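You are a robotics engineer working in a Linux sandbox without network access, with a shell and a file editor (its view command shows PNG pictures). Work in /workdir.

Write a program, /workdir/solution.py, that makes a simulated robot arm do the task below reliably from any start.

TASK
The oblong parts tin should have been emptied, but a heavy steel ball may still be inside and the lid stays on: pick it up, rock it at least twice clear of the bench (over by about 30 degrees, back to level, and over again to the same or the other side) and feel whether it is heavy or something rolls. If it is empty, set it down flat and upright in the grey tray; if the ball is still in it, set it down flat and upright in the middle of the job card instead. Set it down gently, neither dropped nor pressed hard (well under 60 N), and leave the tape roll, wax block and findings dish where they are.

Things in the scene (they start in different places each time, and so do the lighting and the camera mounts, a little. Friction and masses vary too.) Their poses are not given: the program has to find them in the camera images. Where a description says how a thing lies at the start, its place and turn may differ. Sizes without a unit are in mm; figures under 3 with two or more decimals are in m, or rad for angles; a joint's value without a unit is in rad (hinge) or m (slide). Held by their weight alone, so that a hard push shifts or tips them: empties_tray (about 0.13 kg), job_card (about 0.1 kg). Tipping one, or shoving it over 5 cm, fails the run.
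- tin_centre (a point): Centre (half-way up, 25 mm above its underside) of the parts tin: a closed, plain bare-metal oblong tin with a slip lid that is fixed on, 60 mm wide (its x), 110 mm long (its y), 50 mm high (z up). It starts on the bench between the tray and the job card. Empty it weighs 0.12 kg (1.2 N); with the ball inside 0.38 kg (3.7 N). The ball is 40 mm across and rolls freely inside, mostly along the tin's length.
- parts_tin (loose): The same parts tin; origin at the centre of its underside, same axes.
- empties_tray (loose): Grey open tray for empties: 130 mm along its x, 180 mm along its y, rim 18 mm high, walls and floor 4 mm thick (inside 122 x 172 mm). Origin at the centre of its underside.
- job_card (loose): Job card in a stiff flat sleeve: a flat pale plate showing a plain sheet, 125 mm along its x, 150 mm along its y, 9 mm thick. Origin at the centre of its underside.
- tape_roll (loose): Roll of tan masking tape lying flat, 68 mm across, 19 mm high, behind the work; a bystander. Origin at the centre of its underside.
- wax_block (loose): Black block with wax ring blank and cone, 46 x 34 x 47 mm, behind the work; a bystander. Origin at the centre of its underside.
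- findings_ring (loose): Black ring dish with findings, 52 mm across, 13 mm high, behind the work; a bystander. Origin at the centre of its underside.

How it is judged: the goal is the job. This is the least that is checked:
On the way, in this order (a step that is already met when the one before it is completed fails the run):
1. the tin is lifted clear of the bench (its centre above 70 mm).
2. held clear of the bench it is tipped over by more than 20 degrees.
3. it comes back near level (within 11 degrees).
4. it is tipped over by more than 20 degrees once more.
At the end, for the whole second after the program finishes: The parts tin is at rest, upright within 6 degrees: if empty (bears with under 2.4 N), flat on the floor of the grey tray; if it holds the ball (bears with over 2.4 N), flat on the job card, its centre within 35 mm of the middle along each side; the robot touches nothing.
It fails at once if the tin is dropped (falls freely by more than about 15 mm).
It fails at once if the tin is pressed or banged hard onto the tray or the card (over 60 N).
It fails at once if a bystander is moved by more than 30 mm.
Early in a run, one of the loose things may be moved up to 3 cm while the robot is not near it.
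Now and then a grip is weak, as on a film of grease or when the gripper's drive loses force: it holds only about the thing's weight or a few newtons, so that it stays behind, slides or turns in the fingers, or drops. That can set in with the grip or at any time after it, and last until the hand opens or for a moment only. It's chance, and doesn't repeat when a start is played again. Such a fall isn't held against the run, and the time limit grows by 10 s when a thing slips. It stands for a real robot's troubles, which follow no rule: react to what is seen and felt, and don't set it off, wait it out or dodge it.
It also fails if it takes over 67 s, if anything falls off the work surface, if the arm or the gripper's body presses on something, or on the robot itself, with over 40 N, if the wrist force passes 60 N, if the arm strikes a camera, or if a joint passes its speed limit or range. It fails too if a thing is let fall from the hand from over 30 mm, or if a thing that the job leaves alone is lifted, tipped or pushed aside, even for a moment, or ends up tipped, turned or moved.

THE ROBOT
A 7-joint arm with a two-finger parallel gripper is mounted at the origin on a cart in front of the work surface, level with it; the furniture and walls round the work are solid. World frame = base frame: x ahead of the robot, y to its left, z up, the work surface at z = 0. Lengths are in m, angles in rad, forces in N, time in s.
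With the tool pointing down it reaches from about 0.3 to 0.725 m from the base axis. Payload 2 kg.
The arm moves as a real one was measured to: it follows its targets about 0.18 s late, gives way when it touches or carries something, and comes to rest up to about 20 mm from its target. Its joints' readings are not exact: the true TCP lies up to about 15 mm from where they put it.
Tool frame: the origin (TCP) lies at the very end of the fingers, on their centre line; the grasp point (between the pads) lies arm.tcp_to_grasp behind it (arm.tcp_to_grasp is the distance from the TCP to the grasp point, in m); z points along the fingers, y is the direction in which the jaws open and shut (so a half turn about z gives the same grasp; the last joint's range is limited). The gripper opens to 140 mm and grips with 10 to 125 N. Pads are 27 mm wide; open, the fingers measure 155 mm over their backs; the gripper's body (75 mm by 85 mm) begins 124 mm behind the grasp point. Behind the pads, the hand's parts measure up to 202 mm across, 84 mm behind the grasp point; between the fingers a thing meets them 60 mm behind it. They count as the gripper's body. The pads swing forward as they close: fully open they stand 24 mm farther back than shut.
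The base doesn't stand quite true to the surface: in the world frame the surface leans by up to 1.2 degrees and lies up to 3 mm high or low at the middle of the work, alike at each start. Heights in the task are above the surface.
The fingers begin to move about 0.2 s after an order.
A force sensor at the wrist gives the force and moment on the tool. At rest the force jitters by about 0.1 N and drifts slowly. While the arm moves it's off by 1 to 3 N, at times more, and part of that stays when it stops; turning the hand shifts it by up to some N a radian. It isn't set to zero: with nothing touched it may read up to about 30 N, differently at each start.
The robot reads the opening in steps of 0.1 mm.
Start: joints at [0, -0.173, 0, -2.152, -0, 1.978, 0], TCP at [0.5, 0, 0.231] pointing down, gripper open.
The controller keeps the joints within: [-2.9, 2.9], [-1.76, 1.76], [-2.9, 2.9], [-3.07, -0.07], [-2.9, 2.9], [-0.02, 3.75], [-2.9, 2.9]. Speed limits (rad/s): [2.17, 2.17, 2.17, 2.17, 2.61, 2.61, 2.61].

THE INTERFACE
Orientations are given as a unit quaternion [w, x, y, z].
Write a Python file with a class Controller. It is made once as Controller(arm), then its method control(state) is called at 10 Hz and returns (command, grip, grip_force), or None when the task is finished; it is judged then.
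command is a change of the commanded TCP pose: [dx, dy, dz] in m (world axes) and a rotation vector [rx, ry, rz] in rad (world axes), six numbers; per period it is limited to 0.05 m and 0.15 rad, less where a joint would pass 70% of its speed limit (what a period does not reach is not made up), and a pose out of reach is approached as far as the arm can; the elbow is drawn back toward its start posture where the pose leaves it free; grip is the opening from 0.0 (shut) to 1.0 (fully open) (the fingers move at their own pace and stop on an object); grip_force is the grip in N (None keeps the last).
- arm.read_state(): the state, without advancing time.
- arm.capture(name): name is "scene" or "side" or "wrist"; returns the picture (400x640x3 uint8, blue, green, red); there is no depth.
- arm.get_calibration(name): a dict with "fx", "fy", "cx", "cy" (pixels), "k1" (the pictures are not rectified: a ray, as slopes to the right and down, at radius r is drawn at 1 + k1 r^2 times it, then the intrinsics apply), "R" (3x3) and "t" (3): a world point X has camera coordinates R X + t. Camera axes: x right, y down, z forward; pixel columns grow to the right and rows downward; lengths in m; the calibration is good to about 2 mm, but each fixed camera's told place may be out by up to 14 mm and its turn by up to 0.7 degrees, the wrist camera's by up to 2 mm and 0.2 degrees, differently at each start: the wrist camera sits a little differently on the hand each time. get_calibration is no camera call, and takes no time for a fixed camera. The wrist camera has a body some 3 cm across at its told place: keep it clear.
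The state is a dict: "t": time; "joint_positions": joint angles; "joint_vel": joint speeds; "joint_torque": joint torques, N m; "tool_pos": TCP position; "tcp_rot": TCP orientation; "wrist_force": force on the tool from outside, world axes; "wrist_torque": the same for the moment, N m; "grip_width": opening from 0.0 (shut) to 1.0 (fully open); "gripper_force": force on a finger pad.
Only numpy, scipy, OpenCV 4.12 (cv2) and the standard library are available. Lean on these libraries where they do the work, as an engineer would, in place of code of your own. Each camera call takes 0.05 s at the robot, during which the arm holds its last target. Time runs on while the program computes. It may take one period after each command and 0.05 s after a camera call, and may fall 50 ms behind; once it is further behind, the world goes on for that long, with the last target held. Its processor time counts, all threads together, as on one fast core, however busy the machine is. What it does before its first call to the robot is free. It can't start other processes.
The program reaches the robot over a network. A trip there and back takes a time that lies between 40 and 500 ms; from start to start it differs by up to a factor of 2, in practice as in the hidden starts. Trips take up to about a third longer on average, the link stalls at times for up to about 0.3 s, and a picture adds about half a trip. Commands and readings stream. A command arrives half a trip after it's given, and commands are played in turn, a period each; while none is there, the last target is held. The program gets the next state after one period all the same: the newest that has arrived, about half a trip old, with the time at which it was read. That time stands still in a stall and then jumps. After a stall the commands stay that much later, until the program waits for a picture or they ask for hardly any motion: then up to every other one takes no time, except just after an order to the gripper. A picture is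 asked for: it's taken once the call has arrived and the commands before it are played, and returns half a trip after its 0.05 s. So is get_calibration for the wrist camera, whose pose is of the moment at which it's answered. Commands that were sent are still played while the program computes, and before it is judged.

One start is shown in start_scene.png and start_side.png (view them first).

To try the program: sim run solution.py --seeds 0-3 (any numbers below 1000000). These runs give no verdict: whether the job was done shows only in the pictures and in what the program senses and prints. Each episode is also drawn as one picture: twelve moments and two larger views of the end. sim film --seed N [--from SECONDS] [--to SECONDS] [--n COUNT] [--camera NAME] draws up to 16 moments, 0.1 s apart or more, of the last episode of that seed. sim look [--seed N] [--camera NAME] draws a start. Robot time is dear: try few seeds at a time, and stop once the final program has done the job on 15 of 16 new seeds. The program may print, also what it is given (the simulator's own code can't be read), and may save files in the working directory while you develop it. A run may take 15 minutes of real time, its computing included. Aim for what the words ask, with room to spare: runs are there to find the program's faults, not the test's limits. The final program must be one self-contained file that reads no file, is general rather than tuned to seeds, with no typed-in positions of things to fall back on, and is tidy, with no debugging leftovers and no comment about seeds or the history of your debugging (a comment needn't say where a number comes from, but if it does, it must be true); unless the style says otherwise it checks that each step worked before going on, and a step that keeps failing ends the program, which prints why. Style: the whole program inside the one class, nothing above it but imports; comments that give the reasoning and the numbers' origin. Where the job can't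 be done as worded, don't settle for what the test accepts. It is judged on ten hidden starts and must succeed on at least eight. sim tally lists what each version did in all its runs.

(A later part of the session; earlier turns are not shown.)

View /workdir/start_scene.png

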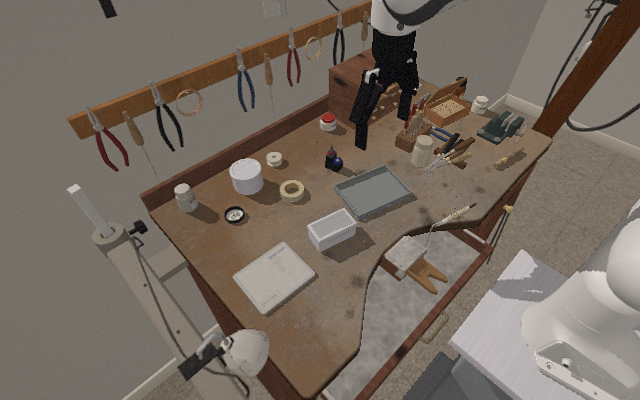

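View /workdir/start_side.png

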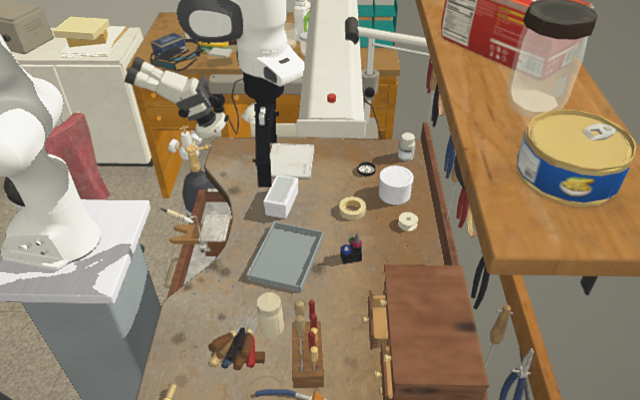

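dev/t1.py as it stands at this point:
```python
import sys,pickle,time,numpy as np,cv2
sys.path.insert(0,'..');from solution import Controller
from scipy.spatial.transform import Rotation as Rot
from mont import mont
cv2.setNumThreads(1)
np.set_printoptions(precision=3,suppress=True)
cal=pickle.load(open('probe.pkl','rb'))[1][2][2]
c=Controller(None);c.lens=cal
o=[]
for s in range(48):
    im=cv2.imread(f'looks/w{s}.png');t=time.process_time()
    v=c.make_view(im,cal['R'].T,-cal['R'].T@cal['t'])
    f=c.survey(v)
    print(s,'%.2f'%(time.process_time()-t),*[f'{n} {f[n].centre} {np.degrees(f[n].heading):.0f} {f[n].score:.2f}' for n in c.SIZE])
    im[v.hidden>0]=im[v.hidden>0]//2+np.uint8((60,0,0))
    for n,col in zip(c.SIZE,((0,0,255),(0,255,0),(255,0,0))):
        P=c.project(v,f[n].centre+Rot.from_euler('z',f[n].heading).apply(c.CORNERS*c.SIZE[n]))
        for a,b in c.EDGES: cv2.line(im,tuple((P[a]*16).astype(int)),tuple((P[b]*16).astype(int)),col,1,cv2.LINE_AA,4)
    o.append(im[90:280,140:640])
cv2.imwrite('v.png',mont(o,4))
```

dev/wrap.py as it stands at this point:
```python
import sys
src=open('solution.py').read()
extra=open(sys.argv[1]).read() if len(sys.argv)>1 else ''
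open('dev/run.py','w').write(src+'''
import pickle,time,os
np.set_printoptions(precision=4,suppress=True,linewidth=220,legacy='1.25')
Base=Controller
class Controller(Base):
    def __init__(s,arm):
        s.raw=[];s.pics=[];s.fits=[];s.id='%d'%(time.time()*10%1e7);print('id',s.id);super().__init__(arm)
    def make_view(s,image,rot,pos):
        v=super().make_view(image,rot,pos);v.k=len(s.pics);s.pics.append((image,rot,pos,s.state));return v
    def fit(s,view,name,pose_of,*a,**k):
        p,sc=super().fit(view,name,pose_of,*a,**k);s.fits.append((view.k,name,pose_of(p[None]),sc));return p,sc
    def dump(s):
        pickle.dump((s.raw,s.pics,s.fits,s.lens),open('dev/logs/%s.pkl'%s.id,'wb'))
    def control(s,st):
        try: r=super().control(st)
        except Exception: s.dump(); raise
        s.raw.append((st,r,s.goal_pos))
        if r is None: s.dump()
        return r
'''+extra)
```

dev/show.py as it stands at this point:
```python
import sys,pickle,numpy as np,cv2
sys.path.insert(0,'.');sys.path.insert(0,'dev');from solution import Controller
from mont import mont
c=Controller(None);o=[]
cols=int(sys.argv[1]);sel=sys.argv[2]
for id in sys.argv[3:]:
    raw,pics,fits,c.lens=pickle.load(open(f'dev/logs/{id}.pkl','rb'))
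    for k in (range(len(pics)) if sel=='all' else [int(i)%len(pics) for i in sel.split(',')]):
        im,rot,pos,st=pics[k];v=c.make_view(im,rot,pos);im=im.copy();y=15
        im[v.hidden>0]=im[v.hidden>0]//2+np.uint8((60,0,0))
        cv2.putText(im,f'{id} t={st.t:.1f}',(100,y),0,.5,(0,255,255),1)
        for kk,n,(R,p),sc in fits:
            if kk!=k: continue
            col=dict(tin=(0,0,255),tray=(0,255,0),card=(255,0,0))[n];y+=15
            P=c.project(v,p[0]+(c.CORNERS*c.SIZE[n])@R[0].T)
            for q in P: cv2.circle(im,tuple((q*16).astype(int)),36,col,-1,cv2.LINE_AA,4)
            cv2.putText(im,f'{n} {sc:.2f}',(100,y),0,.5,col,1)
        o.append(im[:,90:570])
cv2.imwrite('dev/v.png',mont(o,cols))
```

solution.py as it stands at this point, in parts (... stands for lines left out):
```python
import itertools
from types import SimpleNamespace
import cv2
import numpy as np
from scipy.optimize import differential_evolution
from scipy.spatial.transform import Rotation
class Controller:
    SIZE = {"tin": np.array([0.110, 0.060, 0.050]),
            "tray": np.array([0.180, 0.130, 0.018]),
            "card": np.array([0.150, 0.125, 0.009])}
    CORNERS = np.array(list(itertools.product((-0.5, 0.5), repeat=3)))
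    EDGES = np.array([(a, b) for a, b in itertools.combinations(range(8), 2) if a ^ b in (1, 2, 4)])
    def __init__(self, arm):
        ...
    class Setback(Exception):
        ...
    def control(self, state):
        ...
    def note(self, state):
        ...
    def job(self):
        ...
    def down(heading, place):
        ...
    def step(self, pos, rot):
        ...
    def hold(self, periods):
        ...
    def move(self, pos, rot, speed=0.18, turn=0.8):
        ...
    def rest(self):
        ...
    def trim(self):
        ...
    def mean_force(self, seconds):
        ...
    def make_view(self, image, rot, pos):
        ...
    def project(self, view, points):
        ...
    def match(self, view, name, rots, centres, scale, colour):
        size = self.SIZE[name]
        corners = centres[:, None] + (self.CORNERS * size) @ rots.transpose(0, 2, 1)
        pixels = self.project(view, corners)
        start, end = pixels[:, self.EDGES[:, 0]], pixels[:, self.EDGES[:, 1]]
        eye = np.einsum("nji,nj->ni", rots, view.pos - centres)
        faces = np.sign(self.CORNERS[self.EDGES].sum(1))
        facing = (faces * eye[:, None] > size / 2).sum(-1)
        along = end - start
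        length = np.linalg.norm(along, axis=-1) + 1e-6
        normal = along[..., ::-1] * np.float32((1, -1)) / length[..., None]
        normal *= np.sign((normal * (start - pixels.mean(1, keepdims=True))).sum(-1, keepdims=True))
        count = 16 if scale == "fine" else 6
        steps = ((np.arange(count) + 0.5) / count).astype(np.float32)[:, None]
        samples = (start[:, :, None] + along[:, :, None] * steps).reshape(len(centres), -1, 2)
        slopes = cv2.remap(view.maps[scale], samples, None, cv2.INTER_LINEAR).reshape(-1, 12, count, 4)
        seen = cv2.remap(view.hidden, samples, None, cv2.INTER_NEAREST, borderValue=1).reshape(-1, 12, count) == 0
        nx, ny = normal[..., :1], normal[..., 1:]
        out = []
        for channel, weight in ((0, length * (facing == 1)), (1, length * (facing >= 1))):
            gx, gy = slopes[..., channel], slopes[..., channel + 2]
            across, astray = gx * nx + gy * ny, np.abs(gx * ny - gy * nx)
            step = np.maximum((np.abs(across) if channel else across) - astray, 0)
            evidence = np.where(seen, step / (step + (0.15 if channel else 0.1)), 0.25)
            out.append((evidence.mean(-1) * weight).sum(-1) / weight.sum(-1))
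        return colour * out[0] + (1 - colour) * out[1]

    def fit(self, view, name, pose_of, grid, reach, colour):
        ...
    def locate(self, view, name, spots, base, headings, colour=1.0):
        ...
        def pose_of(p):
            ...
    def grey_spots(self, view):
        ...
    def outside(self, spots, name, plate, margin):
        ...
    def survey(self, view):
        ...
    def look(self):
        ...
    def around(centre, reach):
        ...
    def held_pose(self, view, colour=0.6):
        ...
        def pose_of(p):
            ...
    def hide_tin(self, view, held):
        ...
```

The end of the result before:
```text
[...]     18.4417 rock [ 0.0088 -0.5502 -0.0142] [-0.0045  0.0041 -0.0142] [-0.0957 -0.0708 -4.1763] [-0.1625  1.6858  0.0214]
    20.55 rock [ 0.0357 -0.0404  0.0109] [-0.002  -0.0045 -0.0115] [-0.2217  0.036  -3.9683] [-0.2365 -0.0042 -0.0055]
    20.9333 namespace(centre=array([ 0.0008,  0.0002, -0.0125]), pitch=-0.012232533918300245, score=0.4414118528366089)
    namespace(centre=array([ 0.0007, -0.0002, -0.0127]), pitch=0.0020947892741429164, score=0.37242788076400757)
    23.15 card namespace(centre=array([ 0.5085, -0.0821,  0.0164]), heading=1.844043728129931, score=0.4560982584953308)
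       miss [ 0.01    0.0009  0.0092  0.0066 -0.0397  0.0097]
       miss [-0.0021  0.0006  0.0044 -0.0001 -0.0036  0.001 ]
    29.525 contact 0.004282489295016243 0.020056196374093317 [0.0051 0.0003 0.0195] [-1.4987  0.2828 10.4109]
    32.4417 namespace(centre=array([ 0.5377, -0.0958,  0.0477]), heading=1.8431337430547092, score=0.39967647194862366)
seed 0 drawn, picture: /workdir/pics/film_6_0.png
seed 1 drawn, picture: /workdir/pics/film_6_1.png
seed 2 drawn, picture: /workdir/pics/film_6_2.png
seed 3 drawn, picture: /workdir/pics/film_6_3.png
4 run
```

```bash
cd /workdir; sed -i "s/s.id='%d'%(time.time()\*10%1e7)/s.id=os.urandom(2).hex()/" dev/wrap.py; python3 dev/show.py 4 1,2,3,4,5,6 2139314 2139315
```

View /workdir/dev/v.png

View /workdir/pics/film_6_0.png

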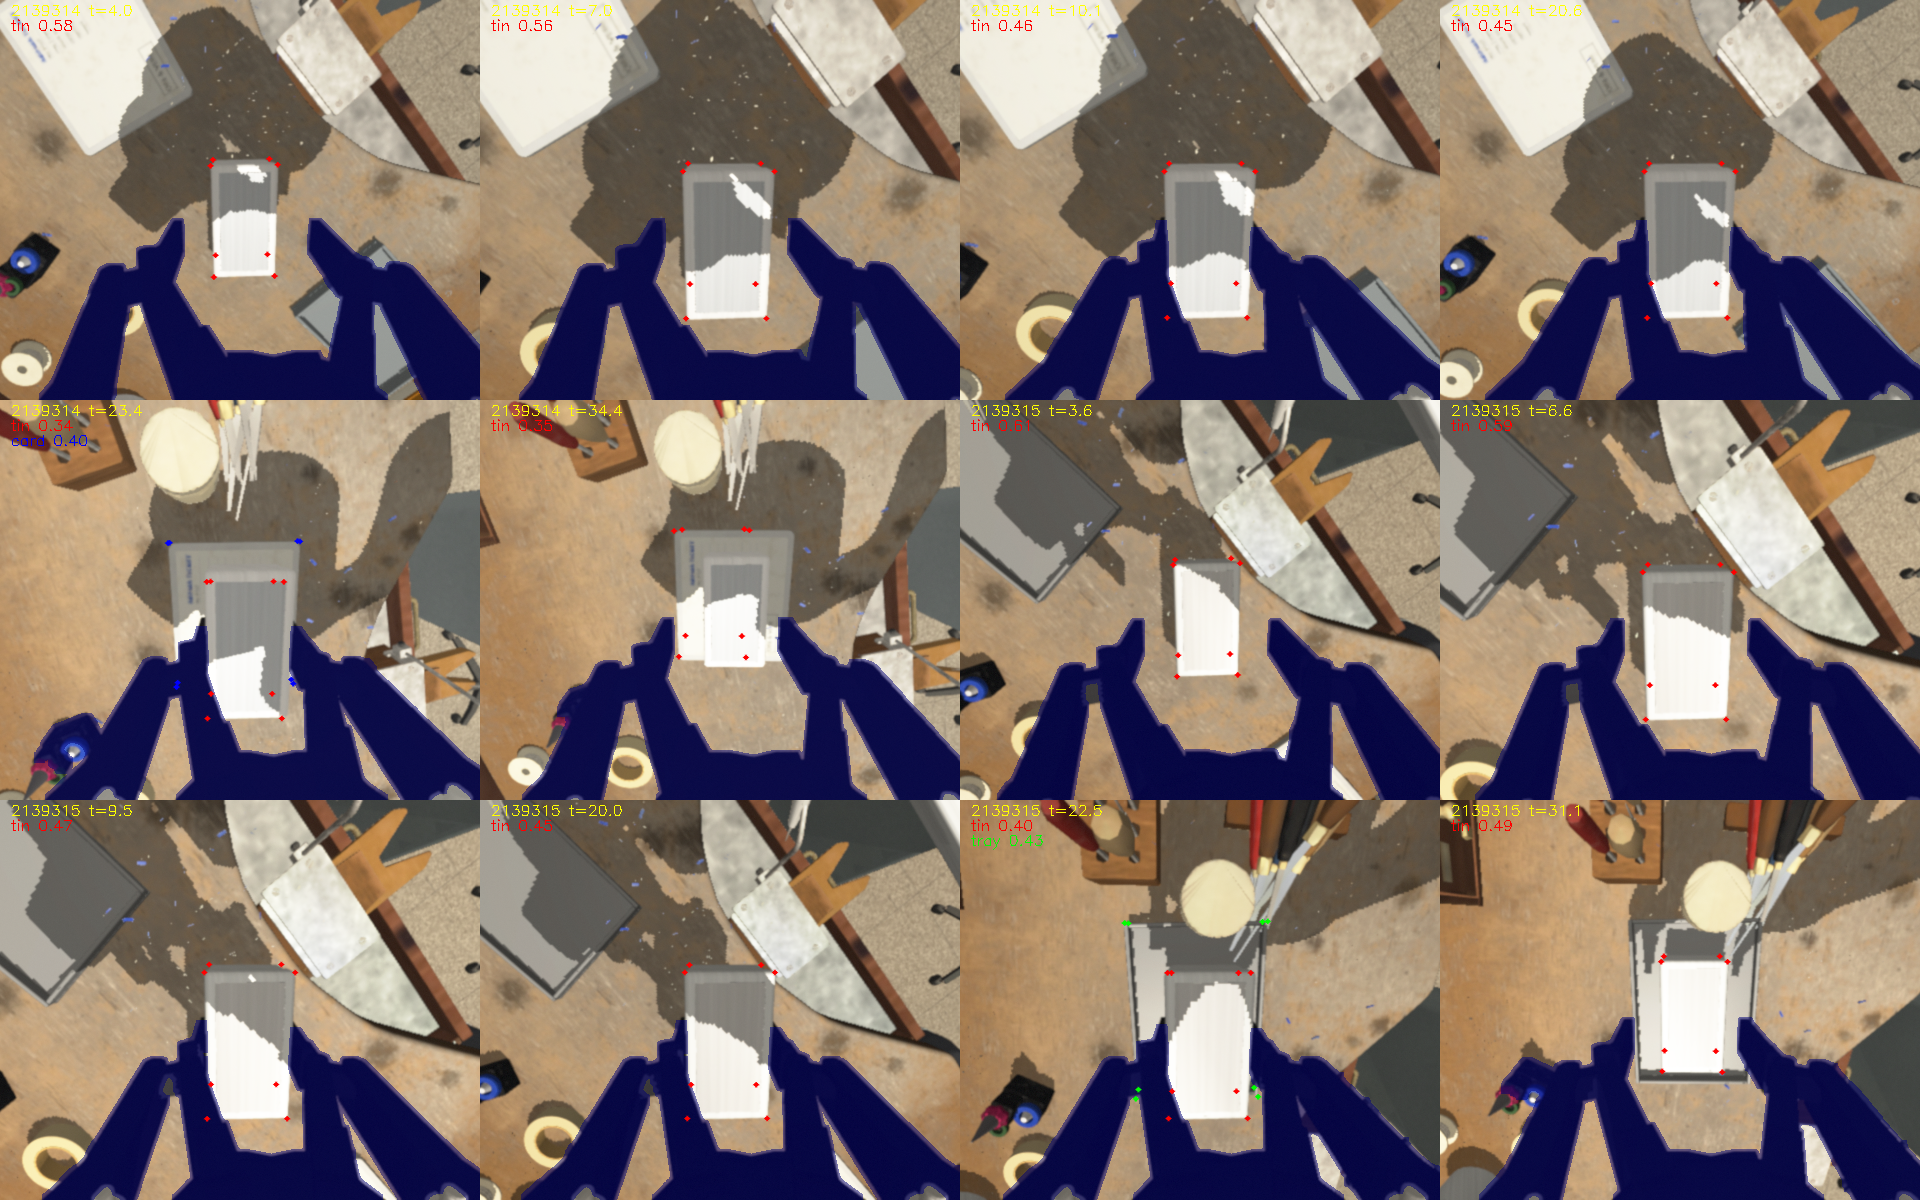

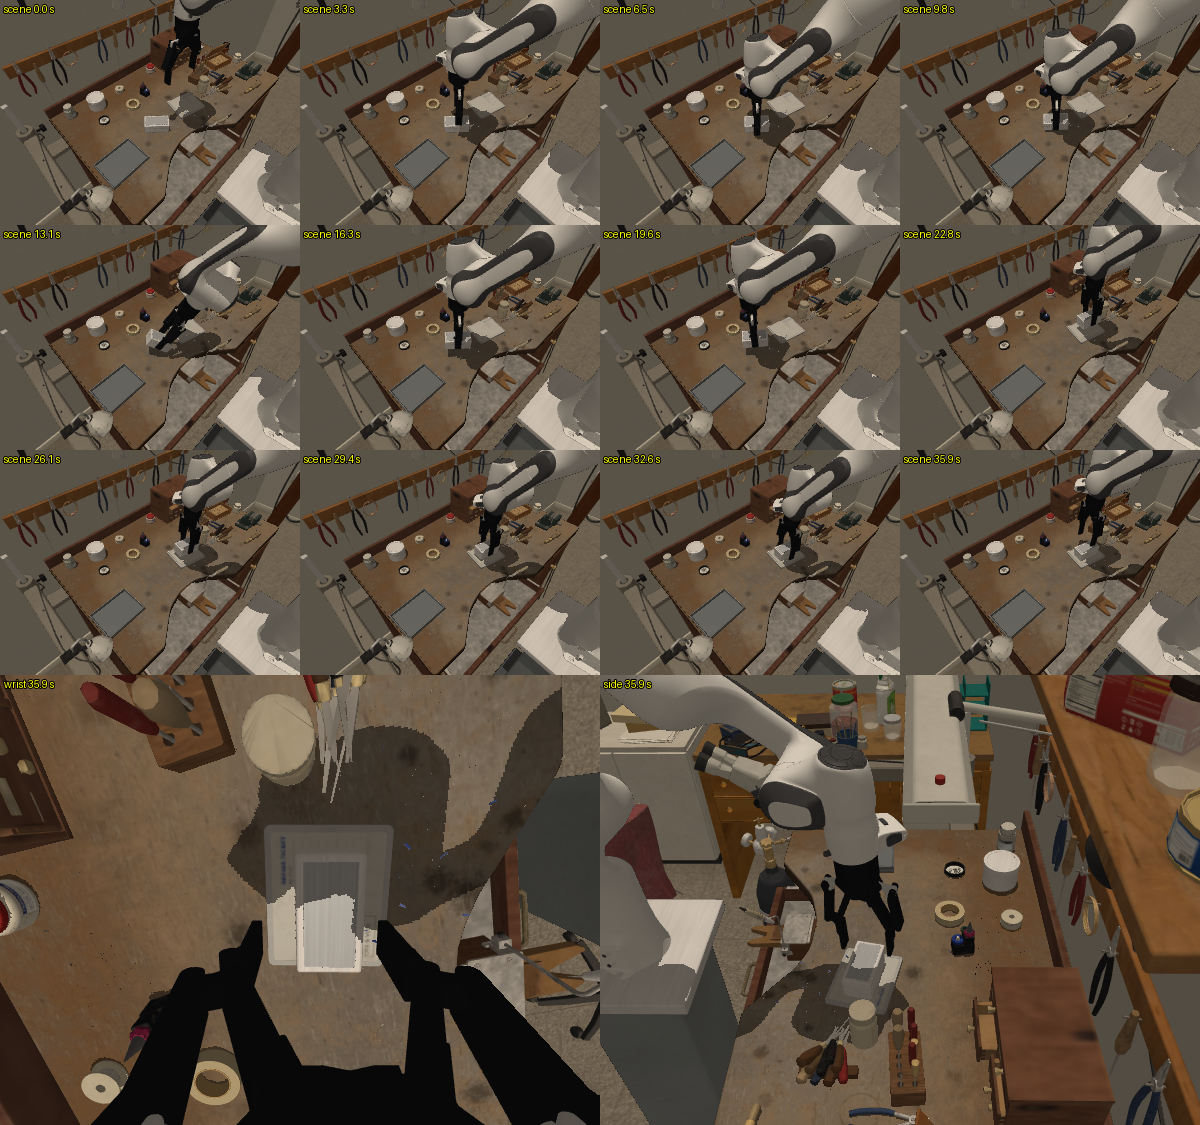

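```bash
cd /workdir; cat > solution.py <<'E'
import itertools
from types import SimpleNamespace

import cv2
import numpy as np
from scipy.optimize import differential_evolution
from scipy.spatial.transform import Rotation


class Controller:
    """Picks up the parts tin, rocks it, and puts it on the card (ball inside) or in the tray.

    Everything is found with the wrist camera: it shares the errors of the arm's
    readings, so they cancel when a thing is measured from just above it.
    The steps are generators that yield one command per period.
    """

    # From the task: length, width and height. A box's own x axis is its long one.
    SIZE = {"tin": np.array([0.110, 0.060, 0.050]),
            "tray": np.array([0.180, 0.130, 0.018]),
            "card": np.array([0.150, 0.125, 0.009])}
    SEAT = {"tray": 0.004, "card": 0.009}   # height of the face that the tin goes on
    TRAY_INSIDE = np.array([0.172, 0.122])
    STROKE = 0.140
    LID_RIM = 0.006     # width of the lid's bright border, measured in wrist pictures

    # A unit box. Corners whose numbers differ in one bit share an edge; odd ones are on top.
    CORNERS = np.array(list(itertools.product((-0.5, 0.5), repeat=3)))
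    EDGES = np.array([(a, b) for a, b in itertools.combinations(range(8), 2) if a ^ b in (1, 2, 4)])
    TOP_EDGES = EDGES[(EDGES % 2).all(1)]

    # TCP heights above the tin's underside at the grasp, and above the bench in between.
    # The first keeps the fingertips over the tray's rim. The second lifts the tin's centre to
    # 95 mm (70 asked) and leaves the wrist, which ends 0.44 m above the TCP, 35 mm
    # below the bench lamp, whose underside was triangulated at 0.555 m.
    GRASP_HEIGHT = 0.012
    CARRY_HEIGHT = 0.082
    JAWS_AJAR = 0.100   # 20 mm to spare on each side of the tin, and no more: things lie close
    GRIP_FIRM = 60.0
    GRIP_LIGHT = 10.0
    ROCK = 0.57         # the arm stops some 0.03 rad short, which leaves about 31 degrees
    HEAVY = 2.4         # N, the task's own divide between 1.2 and 3.7
    ROLLING = 0.035     # N m; the ball at one end gives 2.5 N x 0.03 m, an empty tin nothing
    ROUNDS = 6

    class Setback(Exception):
        """A step did not work; the tin is put down, found again and gripped anew."""

    def __init__(self, arm):
        self.arm = arm
        self.state = None
        self.recent = []
        self.jaws = self.STROKE
        self.grip_force = self.GRIP_FIRM
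        self.holding = False
        self.weight = self.HEAVY
        self.steps = self.job()

    def control(self, state):
        self.note(state)
        command = next(self.steps, None)
        return None if command is None else (command, self.jaws / self.STROKE, self.grip_force)

    # ------------------------------------------------------------------ the job

    def job(self):
        self.calibrate()
        self.things = self.survey(self.look())
        missing = [name for name, thing in self.things.items() if thing.score < 0.3]
        if missing:
            print("Stopped: cannot find the", " or the ".join(missing))
            return
        self.origin = self.things["tin"]
        self.expect_tin(self.origin.centre, self.origin.heading, 0.048, 0.4)
        yield from self.leave_start()
        target = None
        for _ in range(self.ROUNDS):
            try:
                view = yield from self.find_tin()
                if target and self.delivered(view, target):
                    print(f"Done: the tin stands {'on the job card' if target == 'card' else 'in the tray'}.")
                    return
                yield from self.pick_up()
                if target is None:
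                    target = yield from self.rock()
                yield from self.deliver(target)
            except self.Setback as why:
                print(f"Setback at {self.state.t:.1f} s: {why}")
                yield from self.recover()
        print("Stopped: the setbacks above keep recurring.")

    def leave_start(self):
        """Comes down before reaching forward: at its starting height the wrist would hit the lamp."""
        self.jaws = self.JAWS_AJAR
        x, y, z = self.over(self.origin.centre, self.base(self.origin, "tin") + self.CARRY_HEIGHT)
        yield from self.move([min(x, self.goal_pos[0]), y, z], self.down(self.origin))

    def expect_tin(self, centre, heading, reach, turn):
        """Notes where to search next: within `reach` of `centre` and `turn` of `heading`."""
        self.guess = SimpleNamespace(centre=centre, heading=heading, reach=reach, turn=turn)

    def find_tin(self):
        """Brings the open hand over the tin and measures it from there."""
        self.jaws = self.JAWS_AJAR
        for _ in range(3):
            guess = self.guess
            floor = self.base(guess, "tin")
            yield from self.move(self.over(guess.centre, floor + self.CARRY_HEIGHT), self.down(guess))
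            view = yield from self.rest_and_look()
            tin = self.locate(view, "tin", self.around(guess.centre, guess.reach), floor,
                              guess.heading + np.arange(-guess.turn, guess.turn + 0.01, 0.1))
            print('   ', self.state.t, 'tin', tin)
            if tin.score < 0.2:
                self.expect_tin(guess.centre, guess.heading, 0.12, np.pi / 2)
                raise self.Setback("the tin is not to be seen upright under the hand")
            self.things["tin"] = tin
            self.expect_tin(tin.centre, tin.heading, 0.024, 0.2)
            if (np.linalg.norm((tin.centre - self.state.pos)[:2]) < 0.018
                    and (self.down(tin) * self.state.rot.inv()).magnitude() < 0.15):
                return view
        raise self.Setback("the hand does not come to rest over the tin")

    def pick_up(self):
        """Grips the tin across its width, lifts it a little, weighs it and checks the hold."""
        tin = self.things["tin"]
        floor, rot = self.base(tin, "tin"), self.down(tin)
        grasp = self.over(tin.centre, floor + self.GRASP_HEIGHT)
        free = self.mean("force")
        yield from self.move(self.over(tin.centre, self.goal_pos[2] - 0.015), rot, speed=0.08)
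        for _ in range(2):
            yield from self.move(grasp, rot, speed=0.06)
            yield from self.rest()
            if np.linalg.norm(self.mean("force") - free) > 6:    # moving alone leaves up to 3 N
                raise self.Setback("the fingers touched something on the way down")
            print('    miss', self.state.pos - grasp)
            if np.linalg.norm(self.state.pos - grasp) < 0.007:
                break
            self.start_from_here()
        self.tare = self.mean("force")[2]
        self.grip_force = self.GRIP_FIRM
        yield from self.set_jaws(0.0)
        if abs(self.state.width - self.SIZE["tin"][1]) > 0.005:
            raise self.Setback(f"the fingers closed to {self.state.width * 1000:.0f} mm, not on the tin")
        self.holding = True
        # The arm gives some 8 mm under the full tin, so 28 mm is enough to hang it free.
        yield from self.move(grasp + (0, 0, 0.028), rot, speed=0.06)
        self.held = self.tin_in_hand((yield from self.rest_and_look()))
        self.weight = self.tare - self.mean("force")[2]
        print('   ', self.state.t, 'lift', self.weight, self.held)
        if self.held.centre[2] > 0.002:     # tool z points down, and a good hold is at -0.013
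            raise self.Setback("the tin stayed behind")

    def rock(self):
        """Tips the tin end over end, to one side and then the other. Returns where it belongs."""
        before = self.held
        if abs(before.pitch) > 0.12:
            raise self.Setback("the tin hangs askew")
        tin = self.things["tin"]
        level = self.down(tin)
        place = self.over(tin.centre, self.base(tin, "tin") + self.CARRY_HEIGHT)
        yield from self.move(place, level, speed=0.08)
        yield from self.hold(2)
        terms, moments, weights = [], [], [self.weight]
        for side in (1, -1):
            # The return stops a degree short of level, so that a ball stays at the end it ran to.
            for order in (self.ROCK, 0.02):
                yield from self.move(place, level * Rotation.from_euler("y", side * order), turn=0.5)
                yield from self.rest()
                tilt = (level.inv() * self.state.rot).as_rotvec()[1]
                if abs(tilt - side * order) > 0.12:
                    raise self.Setback("the hand did not follow the rocking")
                terms.append((1, np.sin(tilt), side))
                moments.append(level.inv().apply(self.mean("torque"))[1])
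            weights.append(self.tare - self.mean("force")[2])
        self.held = self.tin_in_hand((yield from self.rest_and_look()))
        print('   ', self.state.t, 'rocked', self.held)
        if abs(self.held.pitch - before.pitch) > 0.1 or np.linalg.norm(self.held.centre - before.centre) > 0.008:
            raise self.Setback("the tin slipped while it was rocked")
        # Whatever is fixed in the hand gives a moment that follows the sine of the tilt.
        # Only a load that runs from end to end gives one that follows the side last tipped to.
        rolling = np.linalg.lstsq(np.array(terms), moments)[0][2]
        self.weight = np.median(weights)
        # Each sign is scaled to about -1 for an empty tin and +1 for the ball.
        ball = (self.weight - self.HEAVY) / 1.25 + (rolling - self.ROLLING) / self.ROLLING > 0
        print(f"Weight {self.weight:.1f} N, rolling moment {rolling:.3f} N m:", "ball inside." if ball else "empty.")
        return "card" if ball else "tray"

    def deliver(self, name):
        """Carries the tin over, finds the target again, since it may have been moved, and sets it down."""
        target = self.things[name]
        height = max(self.base(self.things["tin"], "tin"), self.base(target, name)) + self.CARRY_HEIGHT - 0.005
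        yield from self.move(self.over(self.goal_pos, height), self.goal_rot, speed=0.08)
        # The tin hides what is below it; from 30 mm past the middle, half the outline shows.
        rot = self.down(target)
        yield from self.move(self.over(target.centre + rot.apply([0.03, 0, 0]), height), rot)
        view = yield from self.rest_and_look()
        self.held = self.tin_in_hand(view)
        print('   ', self.state.t, 'over target', self.held)
        self.hide_tin(view, *self.held_pose())
        target = self.find_again(view, name)
        yield from self.set_down(target, self.base(target, name) + self.SEAT[name])

    def find_again(self, view, name):
        old = self.things[name]
        new = self.locate(view, name, self.around(old.centre, 0.048), self.base(old, name),
                          old.heading + np.arange(-0.3, 0.31, 0.1))
        print('   ', name, new, new.centre - old.centre)
        if new.score < 0.3:
            raise self.Setback(f"the {name} is no longer to be seen near where it was")
        self.things[name] = new
        return new

    def delivered(self, view, name):
        """Whether the tin stands where it should, with some 5 to 10 mm to spare."""
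        tin, target = self.things["tin"], self.things[name]
        if np.linalg.norm((tin.centre - target.centre)[:2]) > 0.07:
            return False
        turn = Rotation.from_euler("z", tin.heading)
        self.hide_tin(view, turn, tin.centre)
        target = self.find_again(view, name)
        corners = self.in_frame(tin.centre + turn.apply(self.CORNERS * self.SIZE["tin"]), target)
        print('    offset', corners.mean(0))
        if name == "card":
            return (np.abs(corners.mean(0)) < 0.025).all()
        return (np.abs(corners) < self.TRAY_INSIDE / 2 - 0.004).all()

    def set_down(self, spot, surface):
        """Stands the tin at `spot` on a surface at that height, by feel, and lets go."""
        held, rot = self.held, self.down(spot)
        half = self.SIZE["tin"] / 2
        # The lower end of the underside, in tool axes, goes where that end belongs.
        end = -np.sign(held.pitch) * half[0] if abs(held.pitch) > 0.12 else 0.0
        foot = held.centre + Rotation.from_euler("y", held.pitch).apply([end, 0, half[2]])
        hinge = self.over(spot.centre, surface) + rot.apply([end, 0, 0])
        touch = hinge - rot.apply(foot)
        unloaded = self.mean("force")[2] + np.clip(self.weight, 1, 5)
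        self.expect_tin(self.over(spot.centre, surface + half[2]), spot.heading, 0.024, 0.2)
        yield from self.move(self.over(touch, self.goal_pos[2]), rot, speed=0.1)
        yield from self.lower(touch[2] - (0 if end else 0.008), unloaded)
        print('   ', self.state.t, 'contact', self.state.pos - touch, self.mean("force")[2] - unloaded)
        if end:
            yield from self.lay_flat(hinge, -held.pitch, unloaded)
        # The arm is a spring: wound up, it would dive when the fingers open.
        yield from self.move(self.over(self.goal_pos, self.state.pos[2] - 0.005), self.goal_rot, speed=0.08)
        yield from self.let_go()

    def lower(self, lowest, unloaded):
        """Descends until the surface pushes back 3 N more than it takes to bear the tin.

        A weak grip lets the tin slide up in the fingers without that force,
        so the descent also ends at the height `lowest`.
        """
        for _ in range(3):
            while self.state.force[2] < unloaded + 3 and self.state.pos[2] > lowest:
                if self.goal_pos[2] < lowest - 0.03:
                    raise self.Setback("the arm does not come down")
                # 50 mm/s, then 20 mm/s from about 12 mm above the surface. The arm yields about
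                # 0.5 N/mm, so half a second's delay in stopping adds only some 5 N.
                stride = 0.005 if self.goal_pos[2] > lowest + 0.022 else 0.002
                yield from self.step(self.goal_pos - (0, 0, stride), self.goal_rot)
            yield from self.rest()
            if self.mean("force")[2] > unloaded + 1.5 or self.state.pos[2] < lowest + 0.003:
                return
        raise self.Setback("no steady contact under the tin")

    def lay_flat(self, hinge, angle, unloaded):
        """Swings a tin that has turned in the fingers down about the end it stands on.

        The hand turns along as far as in rocking; under a light grip the pads slip for the rest.
        """
        self.grip_force = self.GRIP_LIGHT
        rot, lever = self.goal_rot, self.goal_pos - hinge
        pads = rot.apply([0, 0, -self.arm.tcp_to_grasp])
        axis = rot.apply([0, 1, 0])
        for u in np.linspace(0, 1, int(abs(angle) / 0.05) + 3)[1:]:
            swing = Rotation.from_rotvec(axis * angle * u)
            turn = Rotation.from_rotvec(axis * np.clip(angle, -self.ROCK, self.ROCK) * u)
            yield from self.step(hinge + swing.apply(lever + pads) - turn.apply(pads), turn * rot)
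        yield from self.rest()
        yield from self.lower(self.state.pos[2] - 0.005, unloaded)

    def let_go(self):
        """Opens the hand and rises straight up, clear of the tin."""
        self.holding = False
        yield from self.set_jaws(0.088)     # the fingers' backs stay inside the tray's width
        if self.state.width < 0.08:
            raise self.Setback("the fingers did not open")
        yield from self.move(self.over(self.goal_pos, self.base(self.guess, "tin") + self.CARRY_HEIGHT),
                             self.goal_rot, speed=0.08)

    def recover(self):
        """Frees the hand; a tin that is still in it goes back to the clear spot it came from."""
        try:
            if self.holding:
                yield from self.move(self.goal_pos, self.down(self.guess), turn=0.5)
                self.held = self.tin_in_hand((yield from self.rest_and_look()))
                print('   ', self.state.t, 'recover', self.held)
                floor = self.base(self.origin, "tin")
                if np.linalg.norm((self.goal_pos - self.origin.centre)[:2]) > 0.02:
                    yield from self.move(self.over(self.goal_pos, floor + self.CARRY_HEIGHT), self.goal_rot, 0.08)
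                yield from self.set_down(self.origin, floor)
                return
        except self.Setback as why:
            print(f"Setback at {self.state.t:.1f} s: {why}")
        if not self.holding:
            yield from self.let_go()

    # ------------------------------------------------------------------ arm and hand

    def note(self, state):
        self.state = SimpleNamespace(
            t=state["t"], pos=np.array(state["tool_pos"]),
            rot=Rotation.from_quat(state["tcp_rot"], scalar_first=True),
            force=np.array(state["wrist_force"]), torque=np.array(state["wrist_torque"]),
            width=state["grip_width"] * self.STROKE)
        if not self.recent or self.state.t > self.recent[-1].t:    # a stalled link repeats itself
            self.recent = self.recent[-2:] + [self.state]

    def mean(self, reading):
        return np.mean([getattr(state, reading) for state in self.recent], axis=0)

    def calibrate(self):
        """Reads the wrist camera's seat on the hand, once, and times a trip over the link."""
        asked = self.state.t
        self.lens = self.arm.get_calibration("wrist")
        self.note(self.arm.read_state())
        self.trip = max(self.state.t - asked, 0.15)
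        rot = np.array(self.lens["R"]).T
        self.mount_rot = self.state.rot.inv().as_matrix() @ rot
        self.mount_pos = self.state.rot.inv().apply(-rot @ self.lens["t"] - self.state.pos)
        self.start_from_here()

    def start_from_here(self):
        """Reckons the next move from where the arm rests, which makes up for its sag and friction."""
        self.goal_pos, self.goal_rot = self.state.pos, self.state.rot

    @staticmethod
    def over(point, height):
        return np.array([point[0], point[1], height])

    def base(self, thing, name):
        return thing.centre[2] - self.SIZE[name][2] / 2

    @staticmethod
    def down(thing):
        """The hand pointing down with its jaws across a thing, the way round that joint 7 can reach."""
        least = np.arctan2(thing.centre[1], thing.centre[0]) - 0.55
        return Rotation.from_euler("xz", (np.pi, least + (thing.heading - least) % np.pi))

    def step(self, pos, rot):
        """One period of motion, with a watch on the tin: the fingers close when it is gone."""
        command = np.r_[pos - self.goal_pos, (rot * self.goal_rot.inv()).as_rotvec()]
        self.goal_pos, self.goal_rot = pos, rot
        yield command
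        if self.holding and self.state.width < 0.045:
            self.holding = False
            along = self.state.rot.apply([1, 0, 0])
            self.expect_tin(self.over(self.recent[0].pos, self.guess.centre[2]),
                            np.arctan2(along[1], along[0]), 0.12, np.pi / 2)
            raise self.Setback("the tin slipped out of the fingers")

    def hold(self, periods):
        for _ in range(periods):
            yield from self.step(self.goal_pos, self.goal_rot)

    def move(self, pos, rot, speed=0.18, turn=0.8):
        """A straight, eased move at a mean speed (m/s, rad/s) that the controller will not clip."""
        start_pos, start_rot = self.goal_pos, self.goal_rot
        shift, twist = pos - start_pos, (rot * start_rot.inv()).as_rotvec()
        periods = int(10 * max(np.linalg.norm(shift) / speed, np.linalg.norm(twist) / turn) + 1.8)
        for u in np.arange(1, periods + 1) / periods:
            u = u * u * (3 - 2 * u)
            yield from self.step(start_pos + u * shift, Rotation.from_rotvec(u * twist) * start_rot)

    def wait(self, still):
        """Waits for the last order to take effect (a trip and the lag) and for `still` readings."""
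        due = self.state.t + self.trip + 0.35
        while self.state.t < due + 1.5 and not (self.state.t >= due and still(self.recent[0], self.state)):
            yield from self.hold(1)

    def rest(self):
        yield from self.wait(lambda old, new: np.linalg.norm(new.pos - old.pos) < 0.001
                             and (new.rot * old.rot.inv()).magnitude() < 0.008)

    def set_jaws(self, width):
        self.jaws, before = width, self.state.width
        yield from self.wait(lambda old, new: abs(new.width - old.width) < 0.001
                             and (abs(new.width - before) > 0.005 or abs(new.width - width) < 0.005))

    def rest_and_look(self):
        yield from self.rest()
        view = self.look()
        self.start_from_here()
        return view

    # ------------------------------------------------------------------ vision

    def look(self):
        image = self.arm.capture("wrist")
        self.note(self.arm.read_state())
        tool = self.state
        return self.make_view(image, tool.rot.as_matrix() @ self.mount_rot, tool.pos + tool.rot.apply(self.mount_pos))

    def make_view(self, image, rot, pos):
        """Edge maps of one picture, taken with the camera at `pos` and turned by `rot`.

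        Warmth, the log of red over blue, is blind to the arm's hard shadows and is
        0.2 to 0.5 higher on the wooden bench than on the tin, the tray or the card.
        """
        logs = np.log(image.astype(np.float32) + 6)
        warmth, light = logs[..., 2] - logs[..., 0], logs.mean(-1)
        slopes = {}
        for sigma in (0.8, 2.2):    # pixels: one to measure with, one to search with
            smooth = cv2.GaussianBlur(np.dstack([warmth, light]), (0, 0), sigma)
            # Scaled so that a sharp edge reads about the height of its step.
            slopes[sigma] = np.dstack([cv2.Sobel(smooth, -1, *d, scale=(2 * sigma + 1) / 8) for d in ((1, 0), (0, 1))])
        # The hand is the black that reaches in from the picture's lower edge.
        grey = cv2.blur(cv2.cvtColor(image, cv2.COLOR_BGR2GRAY), (3, 3))
        dark = (grey < 0.3 * np.percentile(grey, 75)).astype(np.uint8)
        _, blobs = cv2.connectedComponents(cv2.morphologyEx(dark, cv2.MORPH_OPEN, np.ones((5, 5))))
        hand = np.isin(blobs, blobs[-1][blobs[-1] > 0]).astype(np.uint8)
        return SimpleNamespace(rot=rot, pos=pos, fine=slopes[0.8], coarse=slopes[2.2],
                               hidden=cv2.dilate(hand, np.ones((7, 7))), warmth=cv2.blur(warmth, (15, 15)))

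    def project(self, view, points):
        local = (points - view.pos) @ view.rot
        slope = local[..., :2] / np.maximum(local[..., 2:], 0.01)
        slope *= 1 + self.lens["k1"] * np.minimum((slope ** 2).sum(-1, keepdims=True), 4)
        pixels = slope * (self.lens["fx"], self.lens["fy"]) + (self.lens["cx"], self.lens["cy"])
        return pixels.astype(np.float32)

    def edge_support(self, view, fine, ends, used, channel, step):
        """How well (0 to 1) the picture steps up across convex outlines, from inside to outside.

        `ends` holds pixels, by outline, edge and end. An edge as high as `step` scores a half.
        """
        start, along = ends[:, :, 0], ends[:, :, 1] - ends[:, :, 0]
        length = np.linalg.norm(along, axis=-1) + 1e-6
        normal = along[..., ::-1] * np.float32((1, -1)) / length[..., None]
        normal *= np.sign((normal * (start - ends.mean((1, 2))[:, None])).sum(-1, keepdims=True))
        count = 20 if fine else 6
        share = (np.arange(count, dtype=np.float32)[:, None] + 0.5) / count
        samples = (start[:, :, None] + along[:, :, None] * share).reshape(len(ends), -1, 2)
        shape = (*length.shape, count)
        slopes = cv2.remap(view.fine if fine else view.coarse, samples, None, cv2.INTER_LINEAR).reshape(*shape, 4)
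        hidden = cv2.remap(view.hidden, samples, None, cv2.INTER_NEAREST, borderValue=1).reshape(shape)
        gx, gy, nx, ny = slopes[..., channel], slopes[..., channel + 2], normal[..., :1], normal[..., 1:]
        rise = np.maximum(np.sign(step) * (gx * nx + gy * ny) - np.abs(gx * ny - gy * nx), 0)
        # What is hidden counts for more than a missing edge and for less than a real one.
        support = np.where(hidden, 0.2, rise / (rise + abs(step))).mean(-1)
        return (support * length * used).sum(-1) / (length * used).sum(-1)

    def match(self, view, name, rots, centres, fine):
        """Scores many poses of a box by its outline, and the tin also by its lid."""
        size = self.SIZE[name]

        def corners(box):
            return self.project(view, centres[:, None] + (self.CORNERS * box) @ rots.transpose(0, 2, 1))

        # An edge is on the outline if just one of its two faces is turned to the camera.
        eye = np.einsum("nji,nj->ni", rots, view.pos - centres)
        on_outline = (self.CORNERS[self.EDGES].sum(1) * eye[:, None] > size / 2).sum(-1) == 1
        outer = corners(size)
        outline = self.edge_support(view, fine, outer[:, self.EDGES], on_outline, 0, 0.1)
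        if name != "tin":
            return outline
        # Over the tray or the card there is no step in warmth, but the lid's border is
        # brighter than what lies around it and than the panel inside it.
        inner = corners(size - (2 * self.LID_RIM, 2 * self.LID_RIM, 0))
        border = self.edge_support(view, fine, outer[:, self.TOP_EDGES], 1, 1, -0.04)
        panel = self.edge_support(view, fine, inner[:, self.TOP_EDGES], 1, 1, 0.03)
        return (outline + border + panel) / 3

    def fit(self, view, name, pose_of, grid, reach):
        """Searches a grid of parameters, then refines the best one within `reach`."""
        rough = np.concatenate([self.match(view, name, *pose_of(part), False)
                                for part in np.array_split(grid, len(grid) // 2000 + 1)])
        best = grid[rough.argmax()]
        result = differential_evolution(
            lambda p: -self.match(view, name, *pose_of(p.T), True), np.c_[best - reach, best + reach],
            x0=best, popsize=10, maxiter=25, tol=0, polish=False, vectorized=True, updating="deferred", rng=0)
        return result.x, -result.fun

    def locate(self, view, name, spots, base, headings):
        """Fits an upright box standing near one of `spots`; its apparent size gives its height."""
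        height = base + self.SIZE[name][2] / 2

        def pose_of(p):
            centres = np.c_[p[:, :2], np.full(len(p), height)]
            ray = view.pos - centres
            return Rotation.from_euler("z", p[:, 2]).as_matrix(), centres + ray * p[:, 3:] / ray[:, 2:]

        grid = np.array([(x, y, heading, 0) for x, y in spots for heading in headings])
        p, score = self.fit(view, name, pose_of, grid, np.array([0.009, 0.009, 0.12, 0.022]))
        return SimpleNamespace(centre=pose_of(p[None])[1][0], heading=p[2], score=score)

    @staticmethod
    def around(centre, reach):
        steps = np.arange(-reach, reach + 1e-6, 0.006)
        return np.array(list(itertools.product(steps, steps))) + centre[:2]

    @staticmethod
    def in_frame(points, thing):
        return (points[:, :2] - thing.centre[:2]) @ Rotation.from_euler("z", thing.heading).as_matrix()[:2, :2]

    def survey(self, view):
        """Finds the three things anywhere within the arm's reach (0.3 to 0.725 m)."""
        x, y = np.meshgrid(np.arange(0.3, 0.73, 0.01), np.arange(-0.6, 0.6, 0.01))
        points = np.c_[x.ravel(), y.ravel(), np.zeros(x.size)][np.hypot(x, y).ravel() < 0.725]
        pixels = self.project(view, points + (0, 0, 0.02))[None]
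        warmth = cv2.remap(view.warmth, pixels, None, cv2.INTER_NEAREST, borderValue=np.nan)[0]
        spots = points[warmth < np.nanpercentile(warmth, 45), :2]   # only the greyer half can be theirs
        headings = np.arange(0, np.pi, np.pi / 18)

        def clear_of(name, thing, margin):
            return (np.abs(self.in_frame(spots, thing)) > self.SIZE[name][:2] / 2 + margin).any(-1)

        # The tray and the card are much alike in size, so they are judged as a pair.
        pairs = []
        for a, b in itertools.permutations(("tray", "card")):
            first = self.locate(view, a, spots, 0, headings)
            pairs.append({a: first, b: self.locate(view, b, spots[clear_of(a, first, 0.1)], 0, headings)})
        found = max(pairs, key=lambda pair: sum(thing.score for thing in pair.values()))
        tray, card = found["tray"], found["card"]
        middle, gap = (tray.centre + card.centre)[:2] / 2, np.linalg.norm(tray.centre - card.centre)
        between = (clear_of("tray", tray, 0.015) & clear_of("card", card, 0.015)
                   & (np.linalg.norm(spots - middle, axis=1) < gap / 2))
        found["tin"] = self.locate(view, "tin", spots[between] if between.any() else spots, 0, headings)
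        return found

    def tin_in_hand(self, view):
        """The tin's centre in tool axes and its pitch: between flat pads it can only slide and turn."""
        tool = self.state

        def pose_of(p):
            turn = Rotation.from_euler("y", p[:, 3]) * Rotation.from_euler("x", np.pi)
            return (tool.rot * turn).as_matrix(), tool.pos + tool.rot.apply(p[:, :3])

        slides = np.arange(-0.028, 0.029, 0.005)
        grid = np.array(list(itertools.product(slides, [0], slides, np.arange(-1.3, 1.31, 0.1))))
        p, score = self.fit(view, "tin", pose_of, grid, np.array([0.006, 0.004, 0.008, 0.12]))
        return SimpleNamespace(centre=p[:3], pitch=p[3], score=score)

    def held_pose(self):
        tool = self.state
        return tool.rot * Rotation.from_euler("y", self.held.pitch), tool.pos + tool.rot.apply(self.held.centre)

    def hide_tin(self, view, rot, centre):
        """Marks the tin, with 3 mm all round, as hiding what is behind it."""
        pixels = self.project(view, centre + rot.apply(self.CORNERS * (self.SIZE["tin"] + 0.006)))
        cv2.fillConvexPoly(view.hidden, cv2.convexHull(pixels.astype(np.int32)), 1)
E
cat > dev/t2.py <<'E'
import sys,pickle,numpy as np,cv2,time
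sys.path.insert(0,'.');from solution import Controller
np.set_printoptions(precision=4,suppress=True,legacy='1.25')
c=Controller(None)
for id in ('2139314','2139315'):
    raw,pics,fits,c.lens=pickle.load(open(f'dev/logs/{id}.pkl','rb'))
    for k,(im,rot,pos,st) in enumerate(pics):
        v=c.make_view(im,rot,pos);c.state=st;t=time.process_time()
        if k in(1,6): print(k,c.locate(v,'tin',c.around(st.pos,.12),0.005,np.arange(0,3.14,.1)),st.pos,time.process_time()-t)
        elif k: print(k,c.tin_in_hand(v),time.process_time()-t)
E
export OMP_NUM_THREADS=1; python3 dev/t2.py; cd dev; python3 t1.py | cut -c1-48 | paste - - -
```

```text
1 namespace(centre=array([0.5166, 0.1139, 0.0283]), heading=0.8363205553744967, score=0.6751951495409112) [0.5135 0.1085 0.0846] 0.492766215
2 namespace(centre=array([ 0.0018,  0.0007, -0.0139]), pitch=0.01759949454366862, score=0.6583249147061425) 0.06801810500000005
3 namespace(centre=array([ 0.0021, -0.0003, -0.0127]), pitch=0.015499268389798794, score=0.5339624349983231) 0.0704663029999999
4 namespace(centre=array([ 0.0022, -0.0003, -0.0126]), pitch=0.024077155734193896, score=0.5427890677751539) 0.07163532400000006
5 namespace(centre=array([ 0.0028, -0.0012, -0.0119]), pitch=0.02094722140125487, score=0.46426876560392544) 0.07324714099999996
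6 namespace(centre=array([ 0.5122, -0.0915,  0.0377]), heading=1.3339402034436743, score=0.46217717415718157) [ 0.5224 -0.0948  0.1027] 0.4814904179999999
1 namespace(centre=array([0.454 , 0.0872, 0.028 ]), heading=0.8743876663654296, score=0.614690952065918) [0.4543 0.0809 0.0844] 0.49189595500000016
2 namespace(centre=array([ 0.003 ,  0.0008, -0.0133]), pitch=0.028847104750876564, score=0.6445928201377108) 0.07158741400000013
3 namespace(centre=array([ 0.0028, -0.0004, -0.0125]), pitch=0.022258889549568357, score=0.4934738012488113) 0.07288320799999992
4 namespace(centre=array([ 0.0032, -0.0003, -0.0117]), pitch=0.03266489249308513, score=0.5157934497830448) 0.07233015600000003
5 namespace(centre=array([ 0.0026, -0.0007, -0.0134]), pitch=0.0015484452684149464, score=0.3796790035774105) 0.07602461500000013
6 namespace(centre=array([ 0.5244, -0.1638,  0.0349]), heading=1.6466796385695306, score=0.3022264615725485) [ 0.5301 -0.1308  0.0925] 0.5147211549999997
0 0.73 tin [0.521 0.11  0.021] 47 0.67 tray [0.4	1 0.74 tin [0.552 0.199 0.014] 126 0.47 tray [ 0	2 0.76 tin [0.457 0.084 0.022] 50 0.62 tray [ 0.
3 0.71 tin [0.504 0.137 0.021] 98 0.59 tray [0.5	4 0.69 tin [0.534 0.147 0.018] 65 0.61 tray [ 0.	5 0.68 tin [0.523 0.131 0.015] 77 0.69 tray [ 0.
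6 0.71 tin [0.499 0.135 0.021] 82 0.66 tray [0.5	7 0.76 tin [0.45  0.066 0.024] 118 0.76 tray [ 0	8 0.70 tin [0.539 0.095 0.023] 111 0.65 tray [ 0
9 0.67 tin [0.528 0.086 0.022] 112 0.63 tray [0.	10 0.67 tin [0.594 0.137 0.01 ] 61 0.56 tray [ 0	11 0.70 tin [0.525 0.14  0.015] 44 0.53 tray [0.
12 0.72 tin [0.516 0.139 0.021] 129 0.59 tray [ 	13 0.70 tin [0.521 0.168 0.02 ] 63 0.67 tray [ 0	14 0.67 tin [0.519 0.066 0.023] 119 0.69 tray [ 
15 0.70 tin [0.541 0.14  0.018] 61 0.52 tray [0.	16 0.73 tin [0.48  0.128 0.022] 82 0.64 tray [0.	17 0.75 tin [0.494 0.079 0.024] 74 0.68 tray [ 0
18 0.70 tin [0.537 0.123 0.019] 69 0.62 tray [0.	19 0.67 tin [0.516 0.104 0.02 ] 54 0.67 tray [0.	20 0.69 tin [0.475 0.137 0.017] 101 0.56 tray [0
21 0.67 tin [0.569 0.105 0.021] 42 0.65 tray [0.	22 0.67 tin [0.571 0.139 0.019] 64 0.56 tray [ 0	23 0.71 tin [0.539 0.166 0.016] 56 0.62 tray [0.
24 0.72 tin [0.474 0.075 0.026] 93 0.57 tray [ 0	25 0.75 tin [0.506 0.108 0.018] 79 0.68 tray [ 0	26 0.71 tin [0.525 0.07  0.023] 106 0.68 tray [ 
27 0.68 tin [0.514 0.127 0.019] 70 0.56 tray [ 0	28 0.68 tin [0.502 0.179 0.016] 118 0.60 tray [ 	29 0.70 tin [0.514 0.081 0.022] 69 0.68 tray [0.
30 0.70 tin [0.458 0.157 0.015] 112 0.57 tray [ 	31 0.65 tin [0.57  0.141 0.02 ] 87 0.50 tray [ 0	32 0.66 tin [0.465 0.16  0.019] 86 0.72 tray [ 0
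33 0.68 tin [0.519 0.153 0.017] 78 0.72 tray [0.	34 0.63 tin [0.453 0.174 0.017] 99 0.72 tray [ 0	35 0.74 tin [0.514 0.163 0.016] 125 0.74 tray [ 
36 0.71 tin [0.484 0.141 0.018] 82 0.65 tray [0.	37 0.71 tin [0.55  0.077 0.022] 107 0.73 tray [ 	38 0.68 tin [0.523 0.099 0.022] 100 0.58 tray [ 
39 0.71 tin [0.488 0.163 0.02 ] 82 0.65 tray [ 0	40 0.70 tin [0.544 0.113 0.019] 49 0.63 tray [ 0	41 0.70 tin [0.547 0.135 0.022] 112 0.63 tray [ 
42 0.69 tin [0.52  0.133 0.02 ] 107 0.64 tray [0	43 0.69 tin [0.511 0.074 0.025] 115 0.76 tray [0	44 0.66 tin [0.466 0.136 0.021] 141 0.65 tray [ 
45 0.71 tin [0.532 0.089 0.02 ] 102 0.76 tray [0	46 0.70 tin [0.523 0.088 0.021] 99 0.75 tray [0.	47 0.68 tin [0.543 0.164 0.018] 58 0.44 tray [0.
```

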